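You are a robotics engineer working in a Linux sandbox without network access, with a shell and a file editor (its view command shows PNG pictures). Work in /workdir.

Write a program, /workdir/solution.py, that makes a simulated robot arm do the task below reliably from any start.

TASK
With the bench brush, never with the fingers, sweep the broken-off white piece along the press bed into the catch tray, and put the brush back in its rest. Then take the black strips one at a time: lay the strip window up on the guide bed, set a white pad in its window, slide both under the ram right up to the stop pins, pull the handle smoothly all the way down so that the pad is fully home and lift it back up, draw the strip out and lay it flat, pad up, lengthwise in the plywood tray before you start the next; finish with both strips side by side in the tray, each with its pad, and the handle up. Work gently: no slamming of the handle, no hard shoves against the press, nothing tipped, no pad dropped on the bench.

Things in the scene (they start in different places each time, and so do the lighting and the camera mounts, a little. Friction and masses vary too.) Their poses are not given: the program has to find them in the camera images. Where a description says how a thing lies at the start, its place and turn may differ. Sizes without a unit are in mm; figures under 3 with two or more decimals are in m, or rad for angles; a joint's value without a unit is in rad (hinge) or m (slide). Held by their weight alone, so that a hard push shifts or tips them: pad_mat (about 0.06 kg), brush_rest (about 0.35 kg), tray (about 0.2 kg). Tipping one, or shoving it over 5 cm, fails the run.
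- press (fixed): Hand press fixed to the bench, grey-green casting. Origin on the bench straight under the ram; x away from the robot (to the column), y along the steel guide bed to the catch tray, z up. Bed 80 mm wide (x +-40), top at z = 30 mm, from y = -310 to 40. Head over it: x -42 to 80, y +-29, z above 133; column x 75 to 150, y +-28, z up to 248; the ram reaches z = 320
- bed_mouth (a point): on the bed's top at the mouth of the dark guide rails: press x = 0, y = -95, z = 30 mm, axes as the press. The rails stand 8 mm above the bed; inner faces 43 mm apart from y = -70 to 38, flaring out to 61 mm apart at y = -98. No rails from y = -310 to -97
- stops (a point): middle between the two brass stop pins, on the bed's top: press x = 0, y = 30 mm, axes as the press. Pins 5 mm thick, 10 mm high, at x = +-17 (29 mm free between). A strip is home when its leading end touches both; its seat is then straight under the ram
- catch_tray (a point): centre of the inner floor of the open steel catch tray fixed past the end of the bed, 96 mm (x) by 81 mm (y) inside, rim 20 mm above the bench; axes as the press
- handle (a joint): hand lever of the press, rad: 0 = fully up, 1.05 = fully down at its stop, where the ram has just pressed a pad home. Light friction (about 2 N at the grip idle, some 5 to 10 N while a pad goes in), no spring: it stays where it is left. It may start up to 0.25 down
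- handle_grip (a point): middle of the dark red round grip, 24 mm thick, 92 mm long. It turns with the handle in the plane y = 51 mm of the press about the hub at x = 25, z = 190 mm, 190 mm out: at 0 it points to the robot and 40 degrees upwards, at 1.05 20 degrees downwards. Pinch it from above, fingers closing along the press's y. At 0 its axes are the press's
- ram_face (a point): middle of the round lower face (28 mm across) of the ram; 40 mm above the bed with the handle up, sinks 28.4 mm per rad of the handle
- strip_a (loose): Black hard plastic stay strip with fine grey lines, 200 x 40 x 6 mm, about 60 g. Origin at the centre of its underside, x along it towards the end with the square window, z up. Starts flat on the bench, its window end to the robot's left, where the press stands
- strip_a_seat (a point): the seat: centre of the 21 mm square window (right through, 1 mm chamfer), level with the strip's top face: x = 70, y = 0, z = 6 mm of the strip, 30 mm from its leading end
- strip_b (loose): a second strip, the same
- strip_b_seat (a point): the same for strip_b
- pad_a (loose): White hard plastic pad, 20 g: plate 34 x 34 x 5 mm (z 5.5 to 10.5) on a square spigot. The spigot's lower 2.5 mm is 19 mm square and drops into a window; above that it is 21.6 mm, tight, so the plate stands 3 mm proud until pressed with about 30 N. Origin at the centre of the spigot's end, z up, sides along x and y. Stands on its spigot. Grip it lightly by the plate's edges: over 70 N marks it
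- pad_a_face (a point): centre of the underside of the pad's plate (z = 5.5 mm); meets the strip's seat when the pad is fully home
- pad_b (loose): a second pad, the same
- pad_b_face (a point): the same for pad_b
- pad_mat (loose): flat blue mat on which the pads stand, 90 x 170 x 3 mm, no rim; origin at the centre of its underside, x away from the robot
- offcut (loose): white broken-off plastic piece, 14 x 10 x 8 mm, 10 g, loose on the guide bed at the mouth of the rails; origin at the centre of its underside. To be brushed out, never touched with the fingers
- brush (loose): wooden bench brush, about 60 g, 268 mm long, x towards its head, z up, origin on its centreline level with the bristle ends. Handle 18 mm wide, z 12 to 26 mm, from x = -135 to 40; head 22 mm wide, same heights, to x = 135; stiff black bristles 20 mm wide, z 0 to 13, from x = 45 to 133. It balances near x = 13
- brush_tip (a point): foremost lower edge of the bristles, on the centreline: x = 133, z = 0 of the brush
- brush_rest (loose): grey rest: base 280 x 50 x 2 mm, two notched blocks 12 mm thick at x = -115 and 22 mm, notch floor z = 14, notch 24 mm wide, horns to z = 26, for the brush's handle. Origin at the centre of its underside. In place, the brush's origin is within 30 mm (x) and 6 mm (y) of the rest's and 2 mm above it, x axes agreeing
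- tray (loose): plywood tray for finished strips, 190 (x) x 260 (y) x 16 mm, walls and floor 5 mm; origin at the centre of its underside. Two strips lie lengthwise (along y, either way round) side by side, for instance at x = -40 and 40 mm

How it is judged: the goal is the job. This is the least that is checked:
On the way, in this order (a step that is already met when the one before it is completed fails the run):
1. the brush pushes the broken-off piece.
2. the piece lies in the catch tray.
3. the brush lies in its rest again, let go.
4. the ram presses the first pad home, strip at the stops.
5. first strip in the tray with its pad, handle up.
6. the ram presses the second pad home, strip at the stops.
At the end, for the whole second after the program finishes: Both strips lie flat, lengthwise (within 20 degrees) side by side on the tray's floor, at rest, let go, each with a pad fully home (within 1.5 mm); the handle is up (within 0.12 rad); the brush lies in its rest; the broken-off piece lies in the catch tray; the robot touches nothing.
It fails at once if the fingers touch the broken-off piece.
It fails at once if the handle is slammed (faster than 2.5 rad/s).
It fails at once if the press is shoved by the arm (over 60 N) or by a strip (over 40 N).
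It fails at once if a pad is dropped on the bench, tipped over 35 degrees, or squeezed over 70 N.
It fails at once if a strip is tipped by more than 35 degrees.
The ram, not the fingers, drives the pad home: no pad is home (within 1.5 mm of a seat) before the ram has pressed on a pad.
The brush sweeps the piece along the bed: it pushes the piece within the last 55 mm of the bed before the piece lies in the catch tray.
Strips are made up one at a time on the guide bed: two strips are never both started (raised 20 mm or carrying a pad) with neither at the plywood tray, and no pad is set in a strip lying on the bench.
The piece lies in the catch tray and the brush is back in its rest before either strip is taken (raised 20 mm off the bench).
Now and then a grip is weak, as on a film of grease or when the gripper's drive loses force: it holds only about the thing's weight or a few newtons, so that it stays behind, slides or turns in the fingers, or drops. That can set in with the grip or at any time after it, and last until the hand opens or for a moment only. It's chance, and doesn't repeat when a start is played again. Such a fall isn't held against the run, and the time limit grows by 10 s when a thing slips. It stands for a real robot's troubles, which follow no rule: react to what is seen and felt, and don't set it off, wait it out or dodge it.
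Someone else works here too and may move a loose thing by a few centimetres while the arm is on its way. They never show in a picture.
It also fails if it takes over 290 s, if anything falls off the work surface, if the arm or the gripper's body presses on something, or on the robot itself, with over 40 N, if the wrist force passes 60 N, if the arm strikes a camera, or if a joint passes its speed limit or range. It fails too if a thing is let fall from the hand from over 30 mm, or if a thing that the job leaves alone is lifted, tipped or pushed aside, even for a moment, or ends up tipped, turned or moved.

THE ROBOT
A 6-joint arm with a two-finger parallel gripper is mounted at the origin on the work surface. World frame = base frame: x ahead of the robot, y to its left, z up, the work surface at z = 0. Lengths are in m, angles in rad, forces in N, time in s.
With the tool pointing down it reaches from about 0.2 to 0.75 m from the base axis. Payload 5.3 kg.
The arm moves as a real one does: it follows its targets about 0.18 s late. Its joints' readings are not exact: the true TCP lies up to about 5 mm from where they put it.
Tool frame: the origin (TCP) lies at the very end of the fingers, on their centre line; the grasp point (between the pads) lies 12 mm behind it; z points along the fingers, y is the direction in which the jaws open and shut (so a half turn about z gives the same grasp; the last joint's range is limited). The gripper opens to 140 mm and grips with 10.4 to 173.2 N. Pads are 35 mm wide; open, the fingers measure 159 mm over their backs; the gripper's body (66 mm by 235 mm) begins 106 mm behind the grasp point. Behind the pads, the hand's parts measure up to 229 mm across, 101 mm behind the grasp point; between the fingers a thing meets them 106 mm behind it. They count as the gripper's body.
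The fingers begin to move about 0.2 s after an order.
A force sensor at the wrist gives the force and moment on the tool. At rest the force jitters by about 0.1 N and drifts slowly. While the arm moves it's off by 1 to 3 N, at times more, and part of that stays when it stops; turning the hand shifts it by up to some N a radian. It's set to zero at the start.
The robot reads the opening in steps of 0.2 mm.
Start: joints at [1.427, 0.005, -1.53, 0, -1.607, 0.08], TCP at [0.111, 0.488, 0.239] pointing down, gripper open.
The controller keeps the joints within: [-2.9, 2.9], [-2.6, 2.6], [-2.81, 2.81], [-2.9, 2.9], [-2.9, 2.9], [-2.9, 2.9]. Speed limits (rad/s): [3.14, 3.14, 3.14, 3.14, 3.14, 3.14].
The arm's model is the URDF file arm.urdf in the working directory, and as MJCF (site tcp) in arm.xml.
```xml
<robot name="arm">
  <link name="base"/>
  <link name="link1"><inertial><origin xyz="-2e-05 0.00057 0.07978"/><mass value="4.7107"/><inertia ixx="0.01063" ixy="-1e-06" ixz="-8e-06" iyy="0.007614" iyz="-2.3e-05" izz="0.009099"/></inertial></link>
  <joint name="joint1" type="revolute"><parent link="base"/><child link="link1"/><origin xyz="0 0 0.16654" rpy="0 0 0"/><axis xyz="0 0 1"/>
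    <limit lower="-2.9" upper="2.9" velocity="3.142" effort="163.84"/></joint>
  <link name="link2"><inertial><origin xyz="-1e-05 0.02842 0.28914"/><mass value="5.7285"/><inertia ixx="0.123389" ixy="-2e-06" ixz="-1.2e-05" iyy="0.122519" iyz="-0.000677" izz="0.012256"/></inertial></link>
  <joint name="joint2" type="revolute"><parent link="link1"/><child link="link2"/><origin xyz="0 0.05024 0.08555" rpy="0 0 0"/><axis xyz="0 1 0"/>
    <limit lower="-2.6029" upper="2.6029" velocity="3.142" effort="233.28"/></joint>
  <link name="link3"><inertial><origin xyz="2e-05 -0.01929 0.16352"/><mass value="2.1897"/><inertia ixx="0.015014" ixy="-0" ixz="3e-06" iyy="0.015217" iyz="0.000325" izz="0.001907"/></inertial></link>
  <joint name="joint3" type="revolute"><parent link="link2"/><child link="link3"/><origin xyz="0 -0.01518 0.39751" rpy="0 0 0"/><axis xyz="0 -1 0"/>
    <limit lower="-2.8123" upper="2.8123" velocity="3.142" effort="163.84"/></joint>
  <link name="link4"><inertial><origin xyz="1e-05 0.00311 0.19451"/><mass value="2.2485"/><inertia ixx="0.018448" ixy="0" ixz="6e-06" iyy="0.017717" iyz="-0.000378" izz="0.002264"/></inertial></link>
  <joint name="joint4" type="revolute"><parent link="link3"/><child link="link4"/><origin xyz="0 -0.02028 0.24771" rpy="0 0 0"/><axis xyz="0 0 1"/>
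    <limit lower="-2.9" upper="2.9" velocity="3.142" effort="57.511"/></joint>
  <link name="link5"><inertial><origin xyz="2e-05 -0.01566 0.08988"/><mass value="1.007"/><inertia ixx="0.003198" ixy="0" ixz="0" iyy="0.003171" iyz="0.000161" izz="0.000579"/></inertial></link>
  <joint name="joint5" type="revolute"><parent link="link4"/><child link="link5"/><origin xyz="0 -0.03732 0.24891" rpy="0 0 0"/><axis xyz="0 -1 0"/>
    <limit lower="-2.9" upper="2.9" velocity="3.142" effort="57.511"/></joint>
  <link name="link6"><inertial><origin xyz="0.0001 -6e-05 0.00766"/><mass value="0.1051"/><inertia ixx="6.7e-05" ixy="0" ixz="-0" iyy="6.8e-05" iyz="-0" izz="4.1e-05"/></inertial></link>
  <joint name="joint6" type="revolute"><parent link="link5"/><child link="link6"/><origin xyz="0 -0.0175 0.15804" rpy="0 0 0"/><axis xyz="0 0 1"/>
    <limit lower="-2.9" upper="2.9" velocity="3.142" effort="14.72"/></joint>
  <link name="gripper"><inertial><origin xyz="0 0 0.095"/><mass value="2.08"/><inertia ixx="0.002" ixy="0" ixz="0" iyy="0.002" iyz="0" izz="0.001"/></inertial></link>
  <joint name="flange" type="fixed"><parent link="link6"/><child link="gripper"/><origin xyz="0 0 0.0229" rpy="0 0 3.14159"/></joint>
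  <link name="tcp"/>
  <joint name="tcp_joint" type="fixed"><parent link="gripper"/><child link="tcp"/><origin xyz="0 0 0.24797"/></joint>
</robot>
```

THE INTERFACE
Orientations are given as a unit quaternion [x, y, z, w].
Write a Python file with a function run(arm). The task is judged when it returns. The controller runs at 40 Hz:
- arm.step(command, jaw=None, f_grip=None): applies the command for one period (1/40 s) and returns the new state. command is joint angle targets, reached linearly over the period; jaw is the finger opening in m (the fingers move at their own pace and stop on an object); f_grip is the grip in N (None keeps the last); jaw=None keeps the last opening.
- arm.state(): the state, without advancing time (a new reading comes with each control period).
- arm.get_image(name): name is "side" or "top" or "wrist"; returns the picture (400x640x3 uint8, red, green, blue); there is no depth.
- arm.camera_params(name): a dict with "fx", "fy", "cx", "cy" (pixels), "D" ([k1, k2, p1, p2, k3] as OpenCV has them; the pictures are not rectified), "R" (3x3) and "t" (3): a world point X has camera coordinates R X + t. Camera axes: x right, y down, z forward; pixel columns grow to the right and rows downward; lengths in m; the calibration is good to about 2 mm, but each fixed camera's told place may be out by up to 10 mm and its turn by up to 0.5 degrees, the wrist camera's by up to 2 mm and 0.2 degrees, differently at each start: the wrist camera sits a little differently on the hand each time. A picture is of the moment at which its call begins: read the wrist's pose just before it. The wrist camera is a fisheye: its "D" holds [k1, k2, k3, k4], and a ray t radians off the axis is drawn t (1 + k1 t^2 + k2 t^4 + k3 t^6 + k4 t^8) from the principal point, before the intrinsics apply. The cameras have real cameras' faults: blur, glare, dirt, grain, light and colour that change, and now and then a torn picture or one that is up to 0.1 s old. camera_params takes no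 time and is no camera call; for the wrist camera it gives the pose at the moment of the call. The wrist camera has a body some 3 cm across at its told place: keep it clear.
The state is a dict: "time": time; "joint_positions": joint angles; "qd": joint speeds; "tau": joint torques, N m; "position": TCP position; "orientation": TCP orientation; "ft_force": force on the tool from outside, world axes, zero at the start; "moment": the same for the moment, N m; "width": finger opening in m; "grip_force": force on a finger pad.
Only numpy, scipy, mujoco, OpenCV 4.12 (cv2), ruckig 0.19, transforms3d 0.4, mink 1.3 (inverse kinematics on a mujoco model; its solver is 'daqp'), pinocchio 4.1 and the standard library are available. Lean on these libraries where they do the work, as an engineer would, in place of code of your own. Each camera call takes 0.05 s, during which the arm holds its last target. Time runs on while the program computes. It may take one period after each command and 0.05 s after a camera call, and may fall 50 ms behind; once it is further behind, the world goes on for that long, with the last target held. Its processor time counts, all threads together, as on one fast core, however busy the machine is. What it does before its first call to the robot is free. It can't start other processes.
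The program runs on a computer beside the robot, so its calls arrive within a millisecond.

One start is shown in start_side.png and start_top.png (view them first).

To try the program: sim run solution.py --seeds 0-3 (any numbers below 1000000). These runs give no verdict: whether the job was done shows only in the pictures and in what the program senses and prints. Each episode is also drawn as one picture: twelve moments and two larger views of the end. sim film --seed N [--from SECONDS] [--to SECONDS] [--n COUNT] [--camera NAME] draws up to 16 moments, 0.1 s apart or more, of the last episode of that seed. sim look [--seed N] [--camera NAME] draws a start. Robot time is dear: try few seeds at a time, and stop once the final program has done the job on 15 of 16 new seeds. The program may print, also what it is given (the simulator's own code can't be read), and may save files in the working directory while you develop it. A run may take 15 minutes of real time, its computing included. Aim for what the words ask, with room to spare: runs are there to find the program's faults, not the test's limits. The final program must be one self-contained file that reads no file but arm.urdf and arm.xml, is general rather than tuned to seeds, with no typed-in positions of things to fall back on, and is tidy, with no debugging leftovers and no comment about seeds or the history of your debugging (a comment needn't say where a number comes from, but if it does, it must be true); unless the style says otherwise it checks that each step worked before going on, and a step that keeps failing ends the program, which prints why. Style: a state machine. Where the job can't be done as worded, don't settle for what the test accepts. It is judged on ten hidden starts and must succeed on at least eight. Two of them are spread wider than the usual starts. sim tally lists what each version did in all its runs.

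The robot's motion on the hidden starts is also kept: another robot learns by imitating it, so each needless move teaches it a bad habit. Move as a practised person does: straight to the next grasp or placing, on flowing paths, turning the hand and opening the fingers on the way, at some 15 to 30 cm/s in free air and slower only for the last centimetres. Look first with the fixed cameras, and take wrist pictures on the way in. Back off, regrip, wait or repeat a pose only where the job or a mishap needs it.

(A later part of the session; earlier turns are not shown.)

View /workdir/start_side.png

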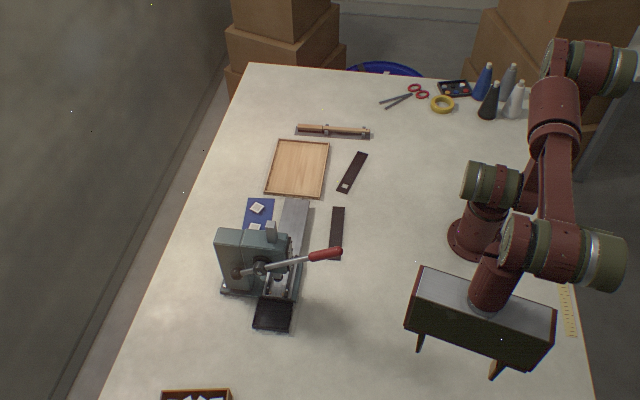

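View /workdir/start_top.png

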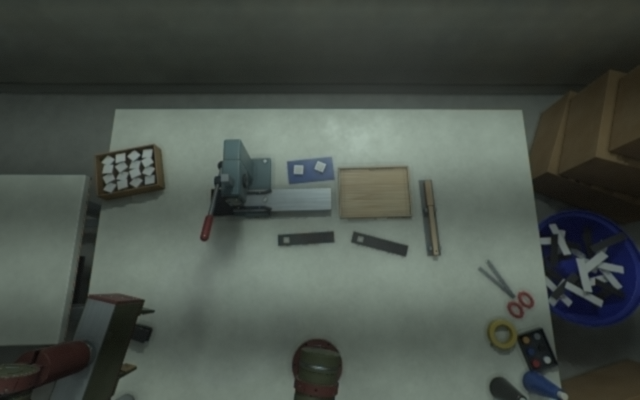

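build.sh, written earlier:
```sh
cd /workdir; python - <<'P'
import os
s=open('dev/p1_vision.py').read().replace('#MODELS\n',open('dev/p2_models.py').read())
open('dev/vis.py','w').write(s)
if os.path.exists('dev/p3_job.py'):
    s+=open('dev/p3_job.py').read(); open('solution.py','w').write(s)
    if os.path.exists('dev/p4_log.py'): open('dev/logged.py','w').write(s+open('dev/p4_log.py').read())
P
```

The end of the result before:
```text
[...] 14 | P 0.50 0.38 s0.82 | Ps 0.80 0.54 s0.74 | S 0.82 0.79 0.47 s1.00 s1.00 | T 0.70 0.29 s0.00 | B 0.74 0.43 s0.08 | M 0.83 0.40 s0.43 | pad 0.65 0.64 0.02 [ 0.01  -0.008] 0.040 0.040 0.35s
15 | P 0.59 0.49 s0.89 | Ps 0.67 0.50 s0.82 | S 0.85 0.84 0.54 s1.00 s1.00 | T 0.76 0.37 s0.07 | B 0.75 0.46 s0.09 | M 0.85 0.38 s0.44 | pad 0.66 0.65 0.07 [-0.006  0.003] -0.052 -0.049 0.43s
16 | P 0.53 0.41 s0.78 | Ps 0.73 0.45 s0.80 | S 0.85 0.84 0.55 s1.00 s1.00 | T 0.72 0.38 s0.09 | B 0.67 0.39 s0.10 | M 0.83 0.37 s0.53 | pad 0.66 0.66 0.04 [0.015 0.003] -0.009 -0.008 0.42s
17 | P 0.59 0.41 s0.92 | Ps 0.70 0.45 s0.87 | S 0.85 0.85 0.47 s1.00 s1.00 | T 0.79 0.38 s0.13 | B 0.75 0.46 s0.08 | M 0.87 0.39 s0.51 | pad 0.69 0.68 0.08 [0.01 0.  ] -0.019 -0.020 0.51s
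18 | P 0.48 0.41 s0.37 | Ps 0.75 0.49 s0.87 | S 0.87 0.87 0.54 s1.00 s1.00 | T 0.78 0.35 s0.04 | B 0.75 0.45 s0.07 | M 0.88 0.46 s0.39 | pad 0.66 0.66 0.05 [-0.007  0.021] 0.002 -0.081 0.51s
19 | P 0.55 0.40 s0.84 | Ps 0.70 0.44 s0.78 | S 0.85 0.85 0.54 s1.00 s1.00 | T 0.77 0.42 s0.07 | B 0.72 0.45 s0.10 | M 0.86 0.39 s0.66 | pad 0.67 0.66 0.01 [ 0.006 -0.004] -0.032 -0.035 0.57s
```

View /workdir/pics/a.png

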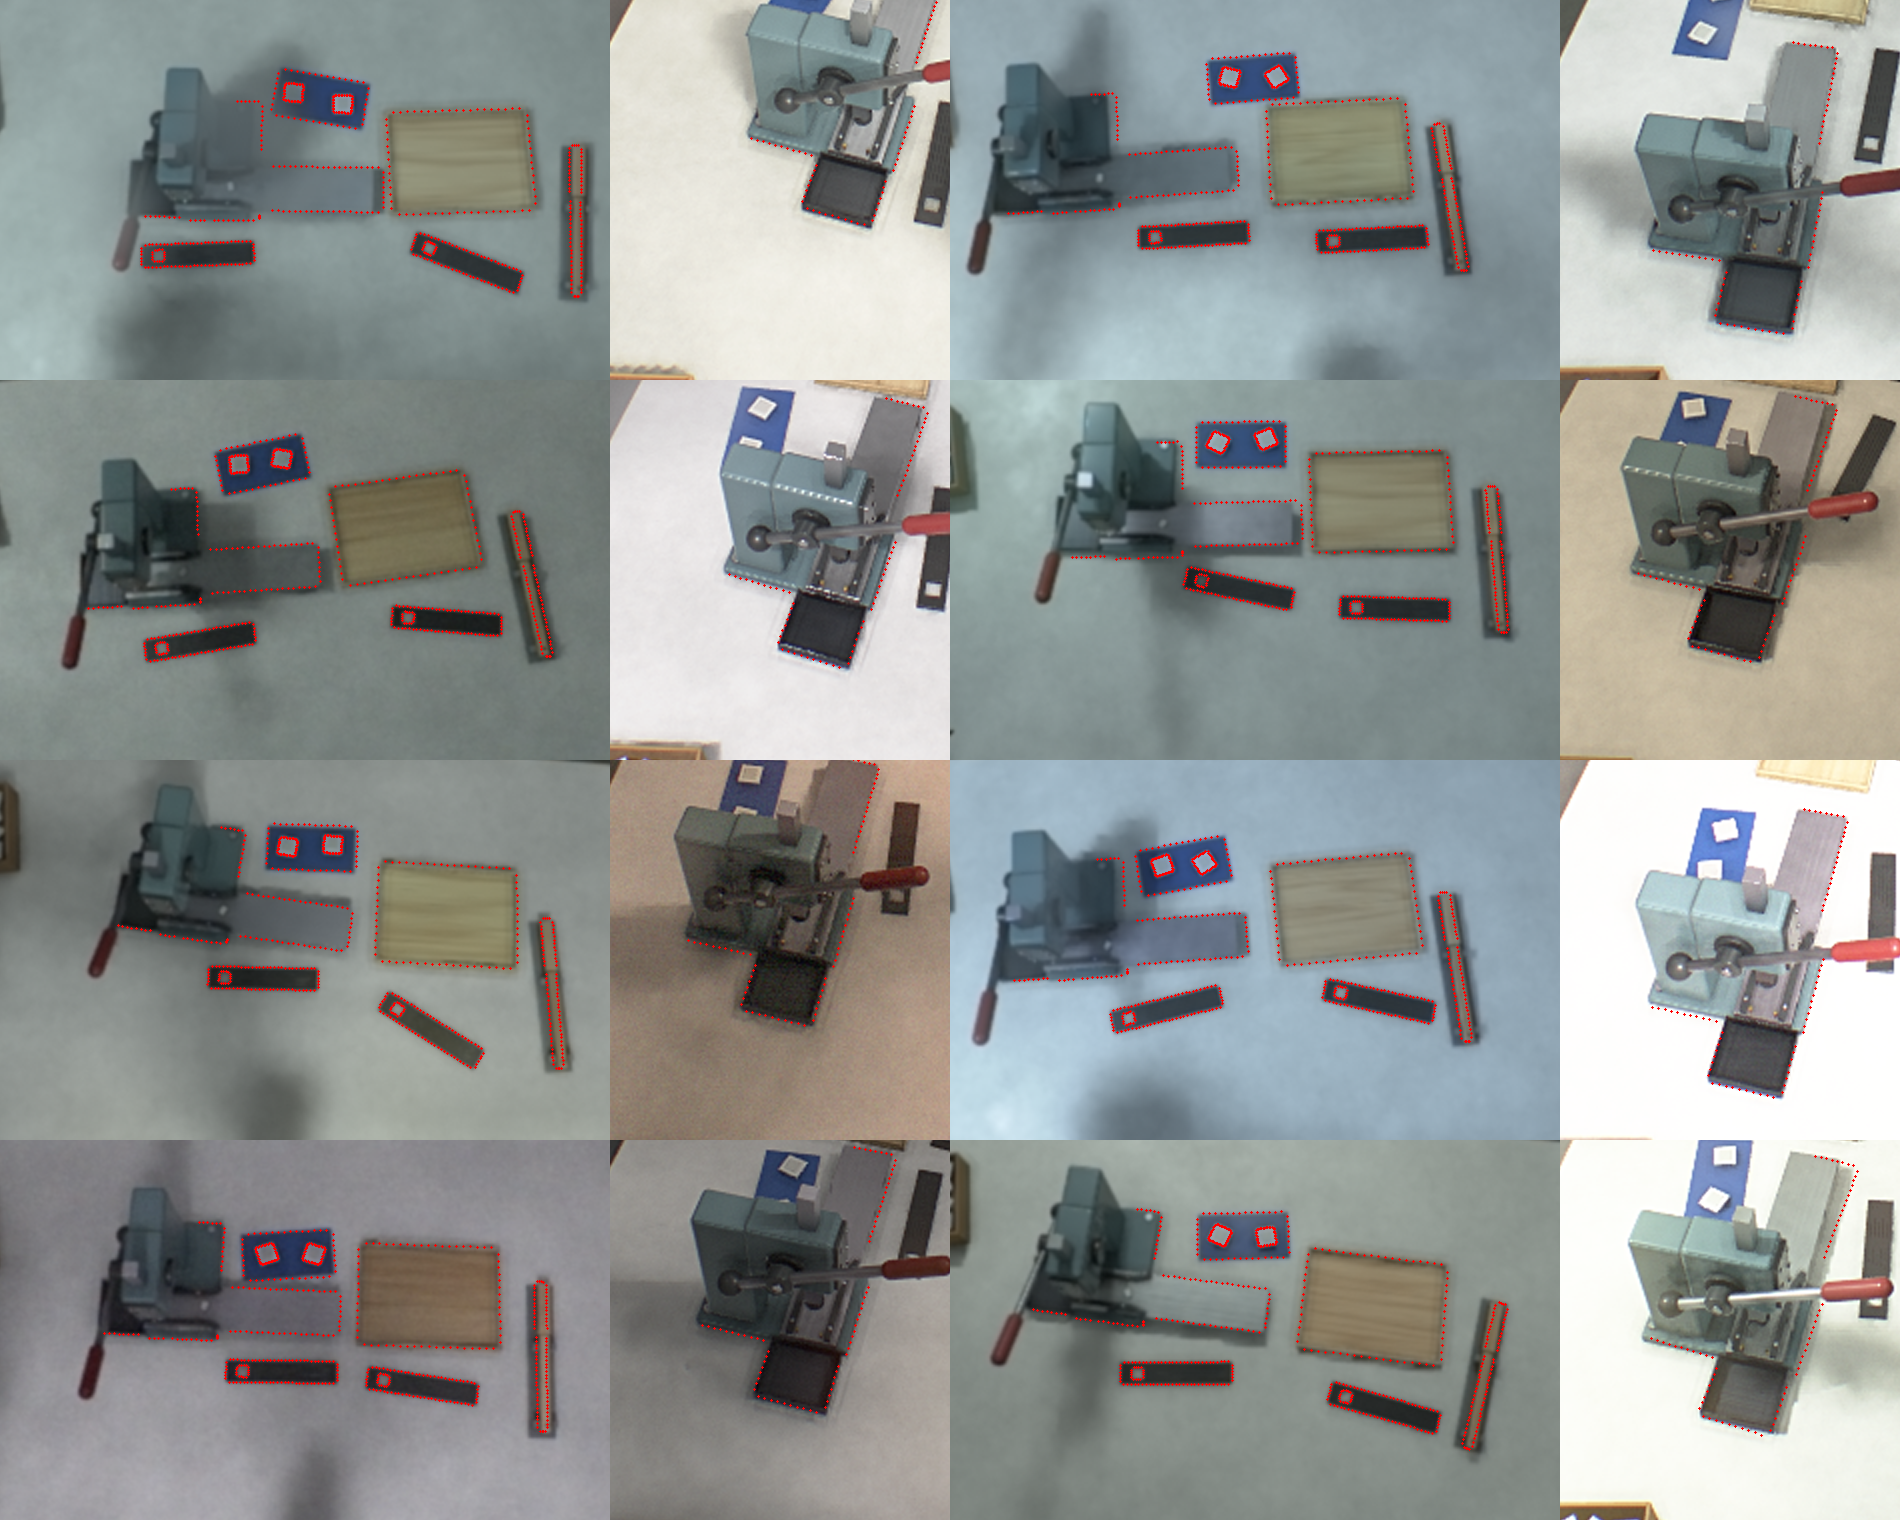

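```bash
cd /workdir; python - <<'E'
s=open('dev/p1_vision.py').read()
s=s.replace("faint = 0.04 * profile.mean(1) + 1.0","faint = 0.04 * profile.mean(1) + 1.0 if model.channel in (\"light\", \"white\") else 0.6")
open('dev/p1_vision.py','w').write(s)
s=open('dev/p2_models.py').read()
s=s[:s.index('PRESS_FROM_TOP')]+'''PRESS_FOOT = (outline([(50, 50), (50, 126), (-50, 126), (-50, 46)], 8, -1) + outline([(165, 40), (55, 40)], 2, -1)
              + outline([(-55, 40), (-55, -88)], 4, -1) + outline([(-40, -130), (-40, -310), (40, -310)], 30, 0))
PRESS_LOW = Model("light", 10, PRESS_FOOT)
PRESS_FROM_SIDE = Model("light", 8, PRESS_FOOT + outline([(20, -28), (150, -28), (150, 28)], 246, 0)
                        + [((150, 28, 240), (150, 28, 70), -1)] + outline([(140, 28), (-35, 28)], 246, 0))
PRESS_FROM_TOP = Model("light", 8, BED_RIM + BASE_RIM + outline([(-55, 40), (-55, 0)], 5, -1)
                       + outline([(-50, 124), (-50, 46)], 5, -1) + outline([(-35, -28), (150, -28)], 246, 0)
                       + outline([(150, -28), (150, 28), (70, 28)], 246, -1))
'''
open('dev/p2_models.py','w').write(s)
E
sh dev/build.sh
cat > dev/coarse.py <<'E'
exec(open('dev/vis.py').read())
import pickle,time
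np.set_printoptions(precision=3,suppress=True,linewidth=220)
def turns(lim,step): return np.radians(np.arange(-lim,lim+.1,step))
FLAT=(.02,.02,0,.2,0,0)
ims=[]
def draw(big,v,m,T,c=(255,0,0)):
    for u in v.project(apply(T,m.points)):cv2.circle(big,tuple(np.int32((u+.5)*2)),1,c,-1)
for s in range(20):
    d=pickle.load(open(f'data/cap{s}.pkl','rb'));t0=time.process_time()
    top,side=[View(np.median(d[n][1],0),d[n][0]) for n in('top','side')]
    o=f'{s:2d}';B=[cv2.resize(v.image.astype(np.uint8),None,fx=2,fy=2,interpolation=cv2.INTER_CUBIC) for v in(top,side)]
    PP=[]
    g0=side.search(PRESS_LOW,frame(.5),(.3,.55),turns(24,3),.004)[0][1]
    for v,m,b in((top,PRESS_FROM_TOP,B[0]),(side,PRESS_FROM_SIDE,B[1])):
        sc,g=v.search(m,g0,.045,turns(7,1),.003)[0];f=v.fit(m,g,FLAT,(2,1.5));PP.append(f.pose);o+=' %.2f %.2f'%(sc,f.support);draw(b,v,m,f.pose)
    v=side;G=PP[1];a=np.arange(-.1,1.15,.005)
    al=np.linspace(.15,.23,9)
    def red(dy):
        th=np.radians(40)-a[:,None]
        P=np.stack(np.broadcast_arrays(.025-al*np.cos(th),.051+dy,.19+al*np.sin(th)),-1)
        return v.sample(v.channel('red'),v.project(apply(G,P))).mean(1)
    r=red(0);r=r-np.median(r);w=np.clip(r-r.max()/2,0,None);ang=(w*a).sum()/w.sum();o+=' ang %.3f red %.1f'%(ang,r.max())
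    th=np.radians(40)-ang
    for rr in(0,.144,.19,.236):
        u=v.project(apply(G,np.array([[.025-rr*np.cos(th),.051,.19+rr*np.sin(th)]])))[0];cv2.circle(B[1],tuple(np.int32((u+.5)*2)),2,(0,255,0),-1)
    print(o,(PP[1]-PP[0])[:2,3],'%.3f %.3f'%(heading(PP[0]),heading(PP[1])),'%.2fs'%(time.process_time()-t0))
    ims.append(np.hstack([B[0][240:620,340:700],B[1][380:760,380:760]]))
for k in range(2):cv2.imwrite(f'pics/{"ab"[k]}.png',np.vstack([np.hstack(ims[i:i+2]) for i in range(k*10,k*10+8,2)])[...,::-1])
E
OMP_NUM_THREADS=1 OPENBLAS_NUM_THREADS=1 python dev/coarse.py
```

View /workdir/pics/a.png

```text
 0 0.40 0.56 0.60 0.69 ang 0.049 red 14.0 [-0.015  0.013] -0.043 -0.057 0.19s
 1 0.45 0.65 0.57 0.74 ang 0.173 red 11.3 [ 0.004 -0.016] 0.029 0.033 0.19s
 2 0.46 0.69 0.68 0.72 ang 0.115 red 13.4 [0.003 0.012] -0.037 -0.070 0.18s
 3 0.46 0.63 0.61 0.64 ang 0.158 red 14.3 [0.001 0.007] 0.010 0.006 0.18s
 4 0.45 0.75 0.54 0.66 ang 0.149 red 12.1 [0.003 0.009] -0.068 -0.049 0.18s
 5 0.51 0.80 0.78 0.78 ang 0.176 red 14.6 [0.001 0.004] -0.035 -0.027 0.18s
 6 0.45 0.73 0.56 0.62 ang 0.175 red 10.8 [0.006 0.01 ] -0.016 -0.042 0.18s
 7 0.53 0.80 0.70 0.74 ang 0.211 red 11.5 [0.005 0.007] -0.028 -0.026 0.18s
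 8 0.51 0.78 0.63 0.72 ang 0.151 red 11.5 [-0.01  -0.007] 0.018 0.020 0.19s
 9 0.51 0.71 0.61 0.78 ang 0.121 red 12.1 [-0.014  0.02 ] 0.032 0.025 0.19s
10 0.47 0.76 0.49 0.69 ang 0.151 red 6.8 [-0.004  0.016] -0.049 -0.041 0.17s
11 0.46 0.74 0.54 0.83 ang 0.014 red 9.6 [0.021 0.   ] -0.054 -0.051 0.15s
12 0.52 0.60 0.60 0.77 ang 0.070 red 10.7 [-0.     0.001] -0.034 -0.018 0.16s
13 0.50 0.74 0.65 0.81 ang 0.077 red 13.5 [-0.019 -0.005] -0.016 -0.032 0.17s
14 0.49 0.72 0.69 0.71 ang -0.010 red 11.6 [ 0.005 -0.005] 0.041 -0.007 0.17s
15 0.58 0.84 0.63 0.76 ang 0.112 red 12.6 [-0.006 -0.004] -0.051 -0.046 0.19s
16 0.49 0.67 0.59 0.65 ang 0.011 red 10.6 [0.015 0.001] -0.009 -0.007 0.17s
17 0.51 0.76 0.62 0.69 ang 0.136 red 11.1 [ 0.009 -0.014] -0.020 -0.014 0.19s
18 0.42 0.65 0.64 0.76 ang -0.048 red 8.8 [-0.007  0.014] -0.042 -0.067 0.21s
19 0.50 0.70 0.61 0.62 ang 0.204 red 10.1 [ 0.006 -0.007] -0.032 -0.036 0.19s
```

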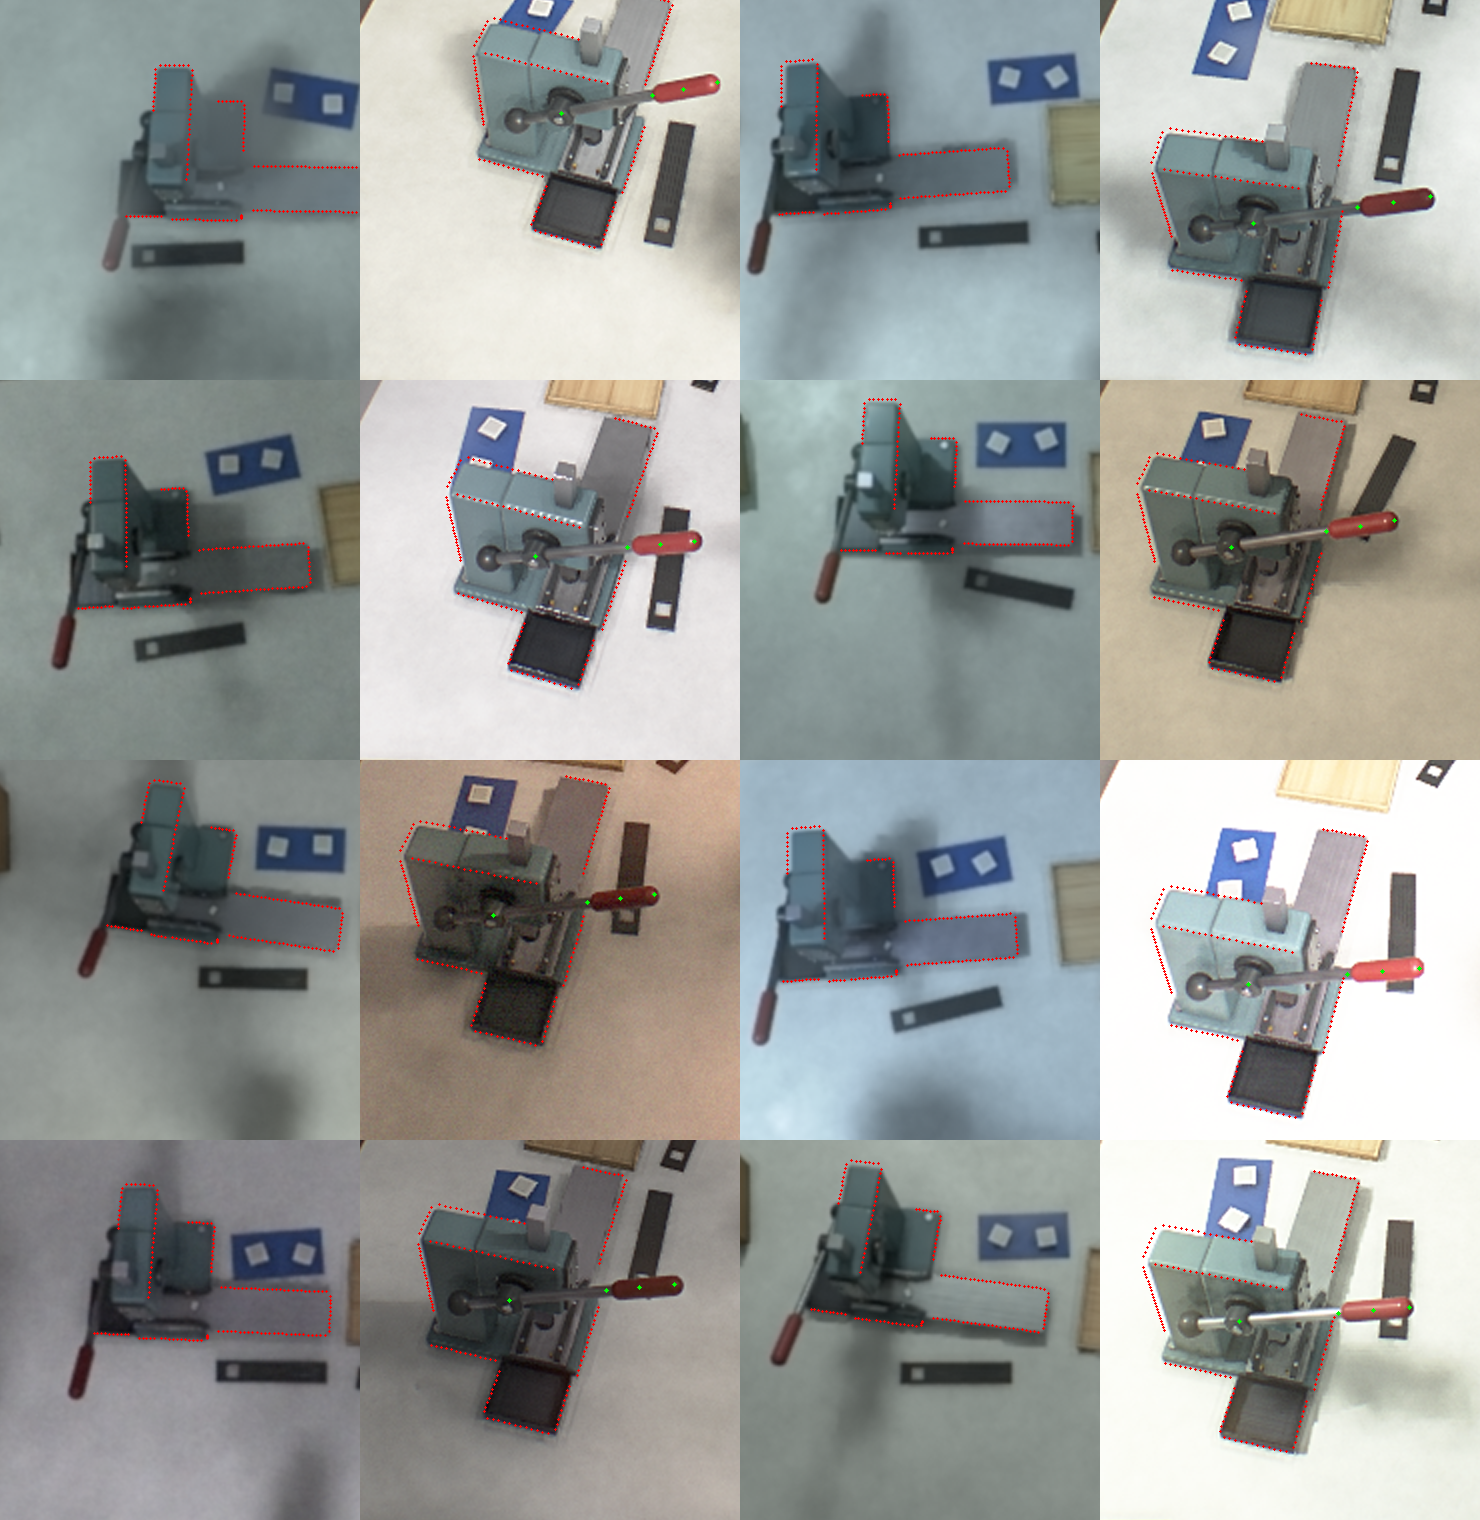

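```bash
cd /workdir; python - <<'E'
s=open('dev/p2_models.py').read()
s=s[:s.index('PRESS_FROM_SIDE')]+'''PRESS_FROM_SIDE = Model("light", 8, PRESS_FOOT + outline([(20, -25), (140, -25)], 245, 0)
                        + outline([(147, -22), (147, 22)], 244, -1) + [((147, 25, 235), (147, 25, 70), -1)]
                        + outline([(140, 26), (-35, 26)], 244, 0))
PRESS_FROM_TOP = Model("light", 8, BED_RIM + BASE_RIM + outline([(-55, 40), (-55, 0)], 5, -1)
                       + outline([(-50, 124), (-50, 46)], 5, -1) + outline([(-35, -26), (145, -26)], 244, 0)
                       + outline([(148, -24), (148, 25), (70, 25)], 244, -1))
'''
s=s.replace("outline([(165, 40), (55, 40)], 2, -1)","outline([(160, 38), (55, 38)], 2, -1)")
open('dev/p2_models.py','w').write(s)
E
sh dev/build.sh; OMP_NUM_THREADS=1 OPENBLAS_NUM_THREADS=1 python dev/coarse.py
cat > dev/fine.py <<'E'
exec(open('dev/vis.py').read())
import pickle,time
np.set_printoptions(precision=1,suppress=True,linewidth=220)
def turns(lim,step): return np.radians(np.arange(-lim,lim+.1,step))
def hand(st):
    T=np.eye(4);T[:3,:3]=Rotation.from_quat(st['orientation']).as_matrix()@np.diag([1,-1,-1]);T[:3,3]=st['position'];return T
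def box(x,y,z): return np.array([(a,b,c) for a in x for b in y for c in z])*MM
shots,log=pickle.load(open('data/survey.pkl','rb'))
off=np.array([-.55,.48,-.5])*MM
ims=[]
G={'press':(PRESS_NEAR,frame(.53,.35)),'strip':(STRIP,frame(.41,.13,0,QUARTER)),'stripb':(STRIP,frame(.39,-.19,0,QUARTER)),'tray':(TRAY,frame(.56,-.14)),'brush':(BRUSH,frame(.46,-.33,.002)),'rest':(REST,frame(.46,-.33)),'pad':(PAD,frame(.71,.055,.003))}
for n,s,p,im in shots[2:15]:
    v=View(im,p,True);H=hand(s);v.to_camera=v.to_camera@H@frame(*off)@np.linalg.inv(H);w=s['width']*500
    v.clear[262:]=0
    for k in(-1,1):v.hide(apply(H,box((-19,19),(k*(w-1),k*(w+16)),(-1,100))))
    big=cv2.resize((255*(im/255)**.6).astype(np.uint8),None,fx=1.5,fy=1.5,interpolation=cv2.INTER_CUBIC)[:420].copy();big[~(cv2.resize(v.clear,None,fx=1.5,fy=1.5)[:420]>0)]//=2
    for k,(m,g) in G.items():
        if np.linalg.norm(g[:2,3]-H[:2,3])>(.35 if k=='press' else .2):continue
        t0=time.process_time()
        sc,g=v.search(m,g,.025 if k=='pad' else .045,turns(45,7.5) if k=='pad' else turns(12,2),.002)[0];t1=time.process_time()
        f=v.fit(m,g,(.01,.01,.005,.1,0,0));t2=time.process_time()
        print(f'{n:7}{k:7} {sc:.2f}',f.pose[:3,3]*1e3,'%.2f sup %.2f seen %.2f  %.0f %.0fms'%(np.degrees(heading(f.pose)),f.support,f.seen,(t1-t0)*1e3,(t2-t1)*1e3))
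        for u in v.project(apply(f.pose,m.points)):cv2.circle(big,tuple(np.int32((u+.5)*1.5)),1,(255,0,0),-1)
    ims.append(big[:,200:800])
cv2.imwrite('pics/a.png',np.vstack([np.hstack(ims[i:i+3]) for i in range(0,12,3)])[...,::-1])
E
OMP_NUM_THREADS=1 OPENBLAS_NUM_THREADS=1 python dev/fine.py | sort -k2,2 -s
```

View /workdir/pics/a.png

```text
 0 0.41 0.66 0.65 0.92 ang 0.048 red 14.1 [-0.015  0.009] -0.041 -0.055 0.18s
 1 0.46 0.76 0.65 0.96 ang 0.175 red 11.4 [ 0.003 -0.015] 0.029 0.033 0.19s
 2 0.48 0.83 0.69 0.87 ang 0.113 red 13.4 [0.003 0.012] -0.036 -0.068 0.18s
 3 0.47 0.75 0.65 0.90 ang 0.159 red 14.1 [0.002 0.004] 0.020 0.007 0.18s
 4 0.46 0.75 0.59 0.92 ang 0.149 red 12.5 [0.002 0.008] -0.064 -0.045 0.20s
 5 0.52 0.90 0.82 0.99 ang 0.176 red 14.7 [0.    0.005] -0.035 -0.027 0.20s
 6 0.45 0.84 0.60 0.86 ang 0.185 red 10.9 [0.006 0.009] -0.014 -0.027 0.15s
 7 0.55 0.87 0.74 0.93 ang 0.207 red 11.5 [0.005 0.008] -0.027 -0.025 0.16s
 8 0.49 0.79 0.66 0.89 ang 0.132 red 10.8 [-0.008 -0.004] 0.029 0.013 0.17s
 9 0.53 0.89 0.66 0.96 ang 0.124 red 12.1 [-0.014  0.016] 0.031 0.027 0.16s
10 0.49 0.83 0.54 0.87 ang 0.148 red 6.8 [-0.004  0.018] -0.048 -0.040 0.16s
11 0.45 0.75 0.56 0.90 ang 0.003 red 9.0 [0.022 0.002] -0.051 -0.055 0.15s
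12 0.53 0.76 0.64 0.88 ang 0.057 red 10.6 [ 0.    -0.001] -0.035 -0.020 0.16s
13 0.50 0.91 0.69 0.90 ang 0.092 red 13.6 [-0.018 -0.006] -0.016 -0.015 0.16s
14 0.50 0.80 0.73 0.74 ang 0.045 red 11.8 [ 0.009 -0.012] 0.040 0.045 0.19s
15 0.58 0.87 0.67 0.89 ang 0.081 red 12.3 [-0.006  0.003] -0.048 -0.048 0.17s
16 0.48 0.72 0.65 0.81 ang 0.004 red 10.5 [ 0.015 -0.001] -0.009 -0.007 0.21s
17 0.53 0.86 0.67 0.95 ang 0.115 red 11.0 [ 0.01  -0.011] -0.019 -0.016 0.21s
18 0.44 0.73 0.68 0.85 ang -0.048 red 8.5 [-0.005  0.016] -0.041 -0.064 0.19s
19 0.51 0.75 0.65 0.85 ang 0.197 red 10.1 [ 0.006 -0.007] -0.031 -0.034 0.19s
pad    pad     0.82 [714.   43.8   0.8] -16.34 sup 1.00 seen 1.00  7 4ms
pad    press   0.39 [522.4 357.4  -3.5] 2.17 sup 0.68 seen 0.93  64 6ms
tray   brush   0.04 [ 505.6 -286.4    2.4] -9.89 sup 1.00 seen 0.02  6 3ms
bed4   pad     0.80 [711.4  43.6   3.3] -16.77 sup 0.95 seen 1.00  6 3ms
high   press   0.55 [521.9 357.1   0.2] 2.18 sup 0.93 seen 1.00  52 5ms
bed1   press   0.46 [522.3 357.6  -1.8] 2.28 sup 0.89 seen 0.92  57 5ms
bed2   press   0.38 [522.  357.3  -1.1] 2.46 sup 0.91 seen 0.82  34 5ms
bed3   press   0.34 [521.7 357.4  -0.3] 2.55 sup 0.81 seen 0.68  45 5ms
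bed4   press   0.30 [524.  352.2  -3.5] 2.12 sup 0.79 seen 0.62  48 4ms
tray   rest    0.09 [ 480.1 -290.6    0.3] 0.77 sup 0.56 seen 0.24  9 4ms
high   strip   0.85 [418.1 117.7   1.8] 90.91 sup 1.00 seen 1.00  10 4ms
bed1   strip   0.57 [421.  118.5   0.7] 92.92 sup 0.75 seen 0.69  9 3ms
bed2   strip   0.54 [418.6 118.6   2.9] 87.89 sup 0.66 seen 0.65  10 3ms
bed3   strip   0.40 [419.6 120.6   5.7] 90.66 sup 0.88 seen 0.48  10 3ms
bed4   strip   0.77 [417.8 118.    0.1] 90.58 sup 0.66 seen 1.00  10 5ms
tray   stripb  0.65 [ 404.7 -204.8   10. ] 90.30 sup 0.90 seen 0.79  13 2ms
tray   tray    0.55 [ 567.2 -157.7   -3.5] 0.73 sup 1.00 seen 0.68  15 3ms
brush  brush   0.82 [ 472.  -350.5   -1.9] 1.43 sup 0.82 seen 1.00  10 4ms
strip  press   0.37 [521.2 354.2   3.3] 1.35 sup 0.63 seen 0.86  50 6ms
brush  rest    0.67 [ 468.2 -350.8   -1.9] 1.99 sup 0.93 seen 1.00  9 3ms
strip  strip   0.66 [417.1 116.9  -0.2] 90.66 sup 0.93 seen 0.79  10 4ms
brush  stripb  0.66 [ 402.1 -204.3    0.2] 91.73 sup 0.68 seen 0.95  11 4ms
bench  stripb  0.16 [ 395.  -203.7    0.7] 89.32 sup 0.63 seen 0.22  14 5ms
touch  stripb  0.11 [ 400.2 -203.7   -0.6] 92.10 sup 0.71 seen 0.16  16 5ms
brush2 brush   0.71 [ 472.1 -348.1   11.1] 1.78 sup 0.95 seen 0.79  15 5ms
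strip2 press   0.30 [521.4 354.6   1.8] 1.65 sup 0.62 seen 0.81  48 5ms
brush2 rest    0.48 [ 467.9 -350.8   -1.8] 1.98 sup 0.91 seen 0.78  11 5ms
strip2 strip   0.57 [416.8 116.8  10.1] 90.34 sup 0.71 seen 0.67  9 5ms
brush2 stripb  0.63 [ 400.7 -204.5    0.5] 90.51 sup 0.91 seen 0.94  15 5ms
```

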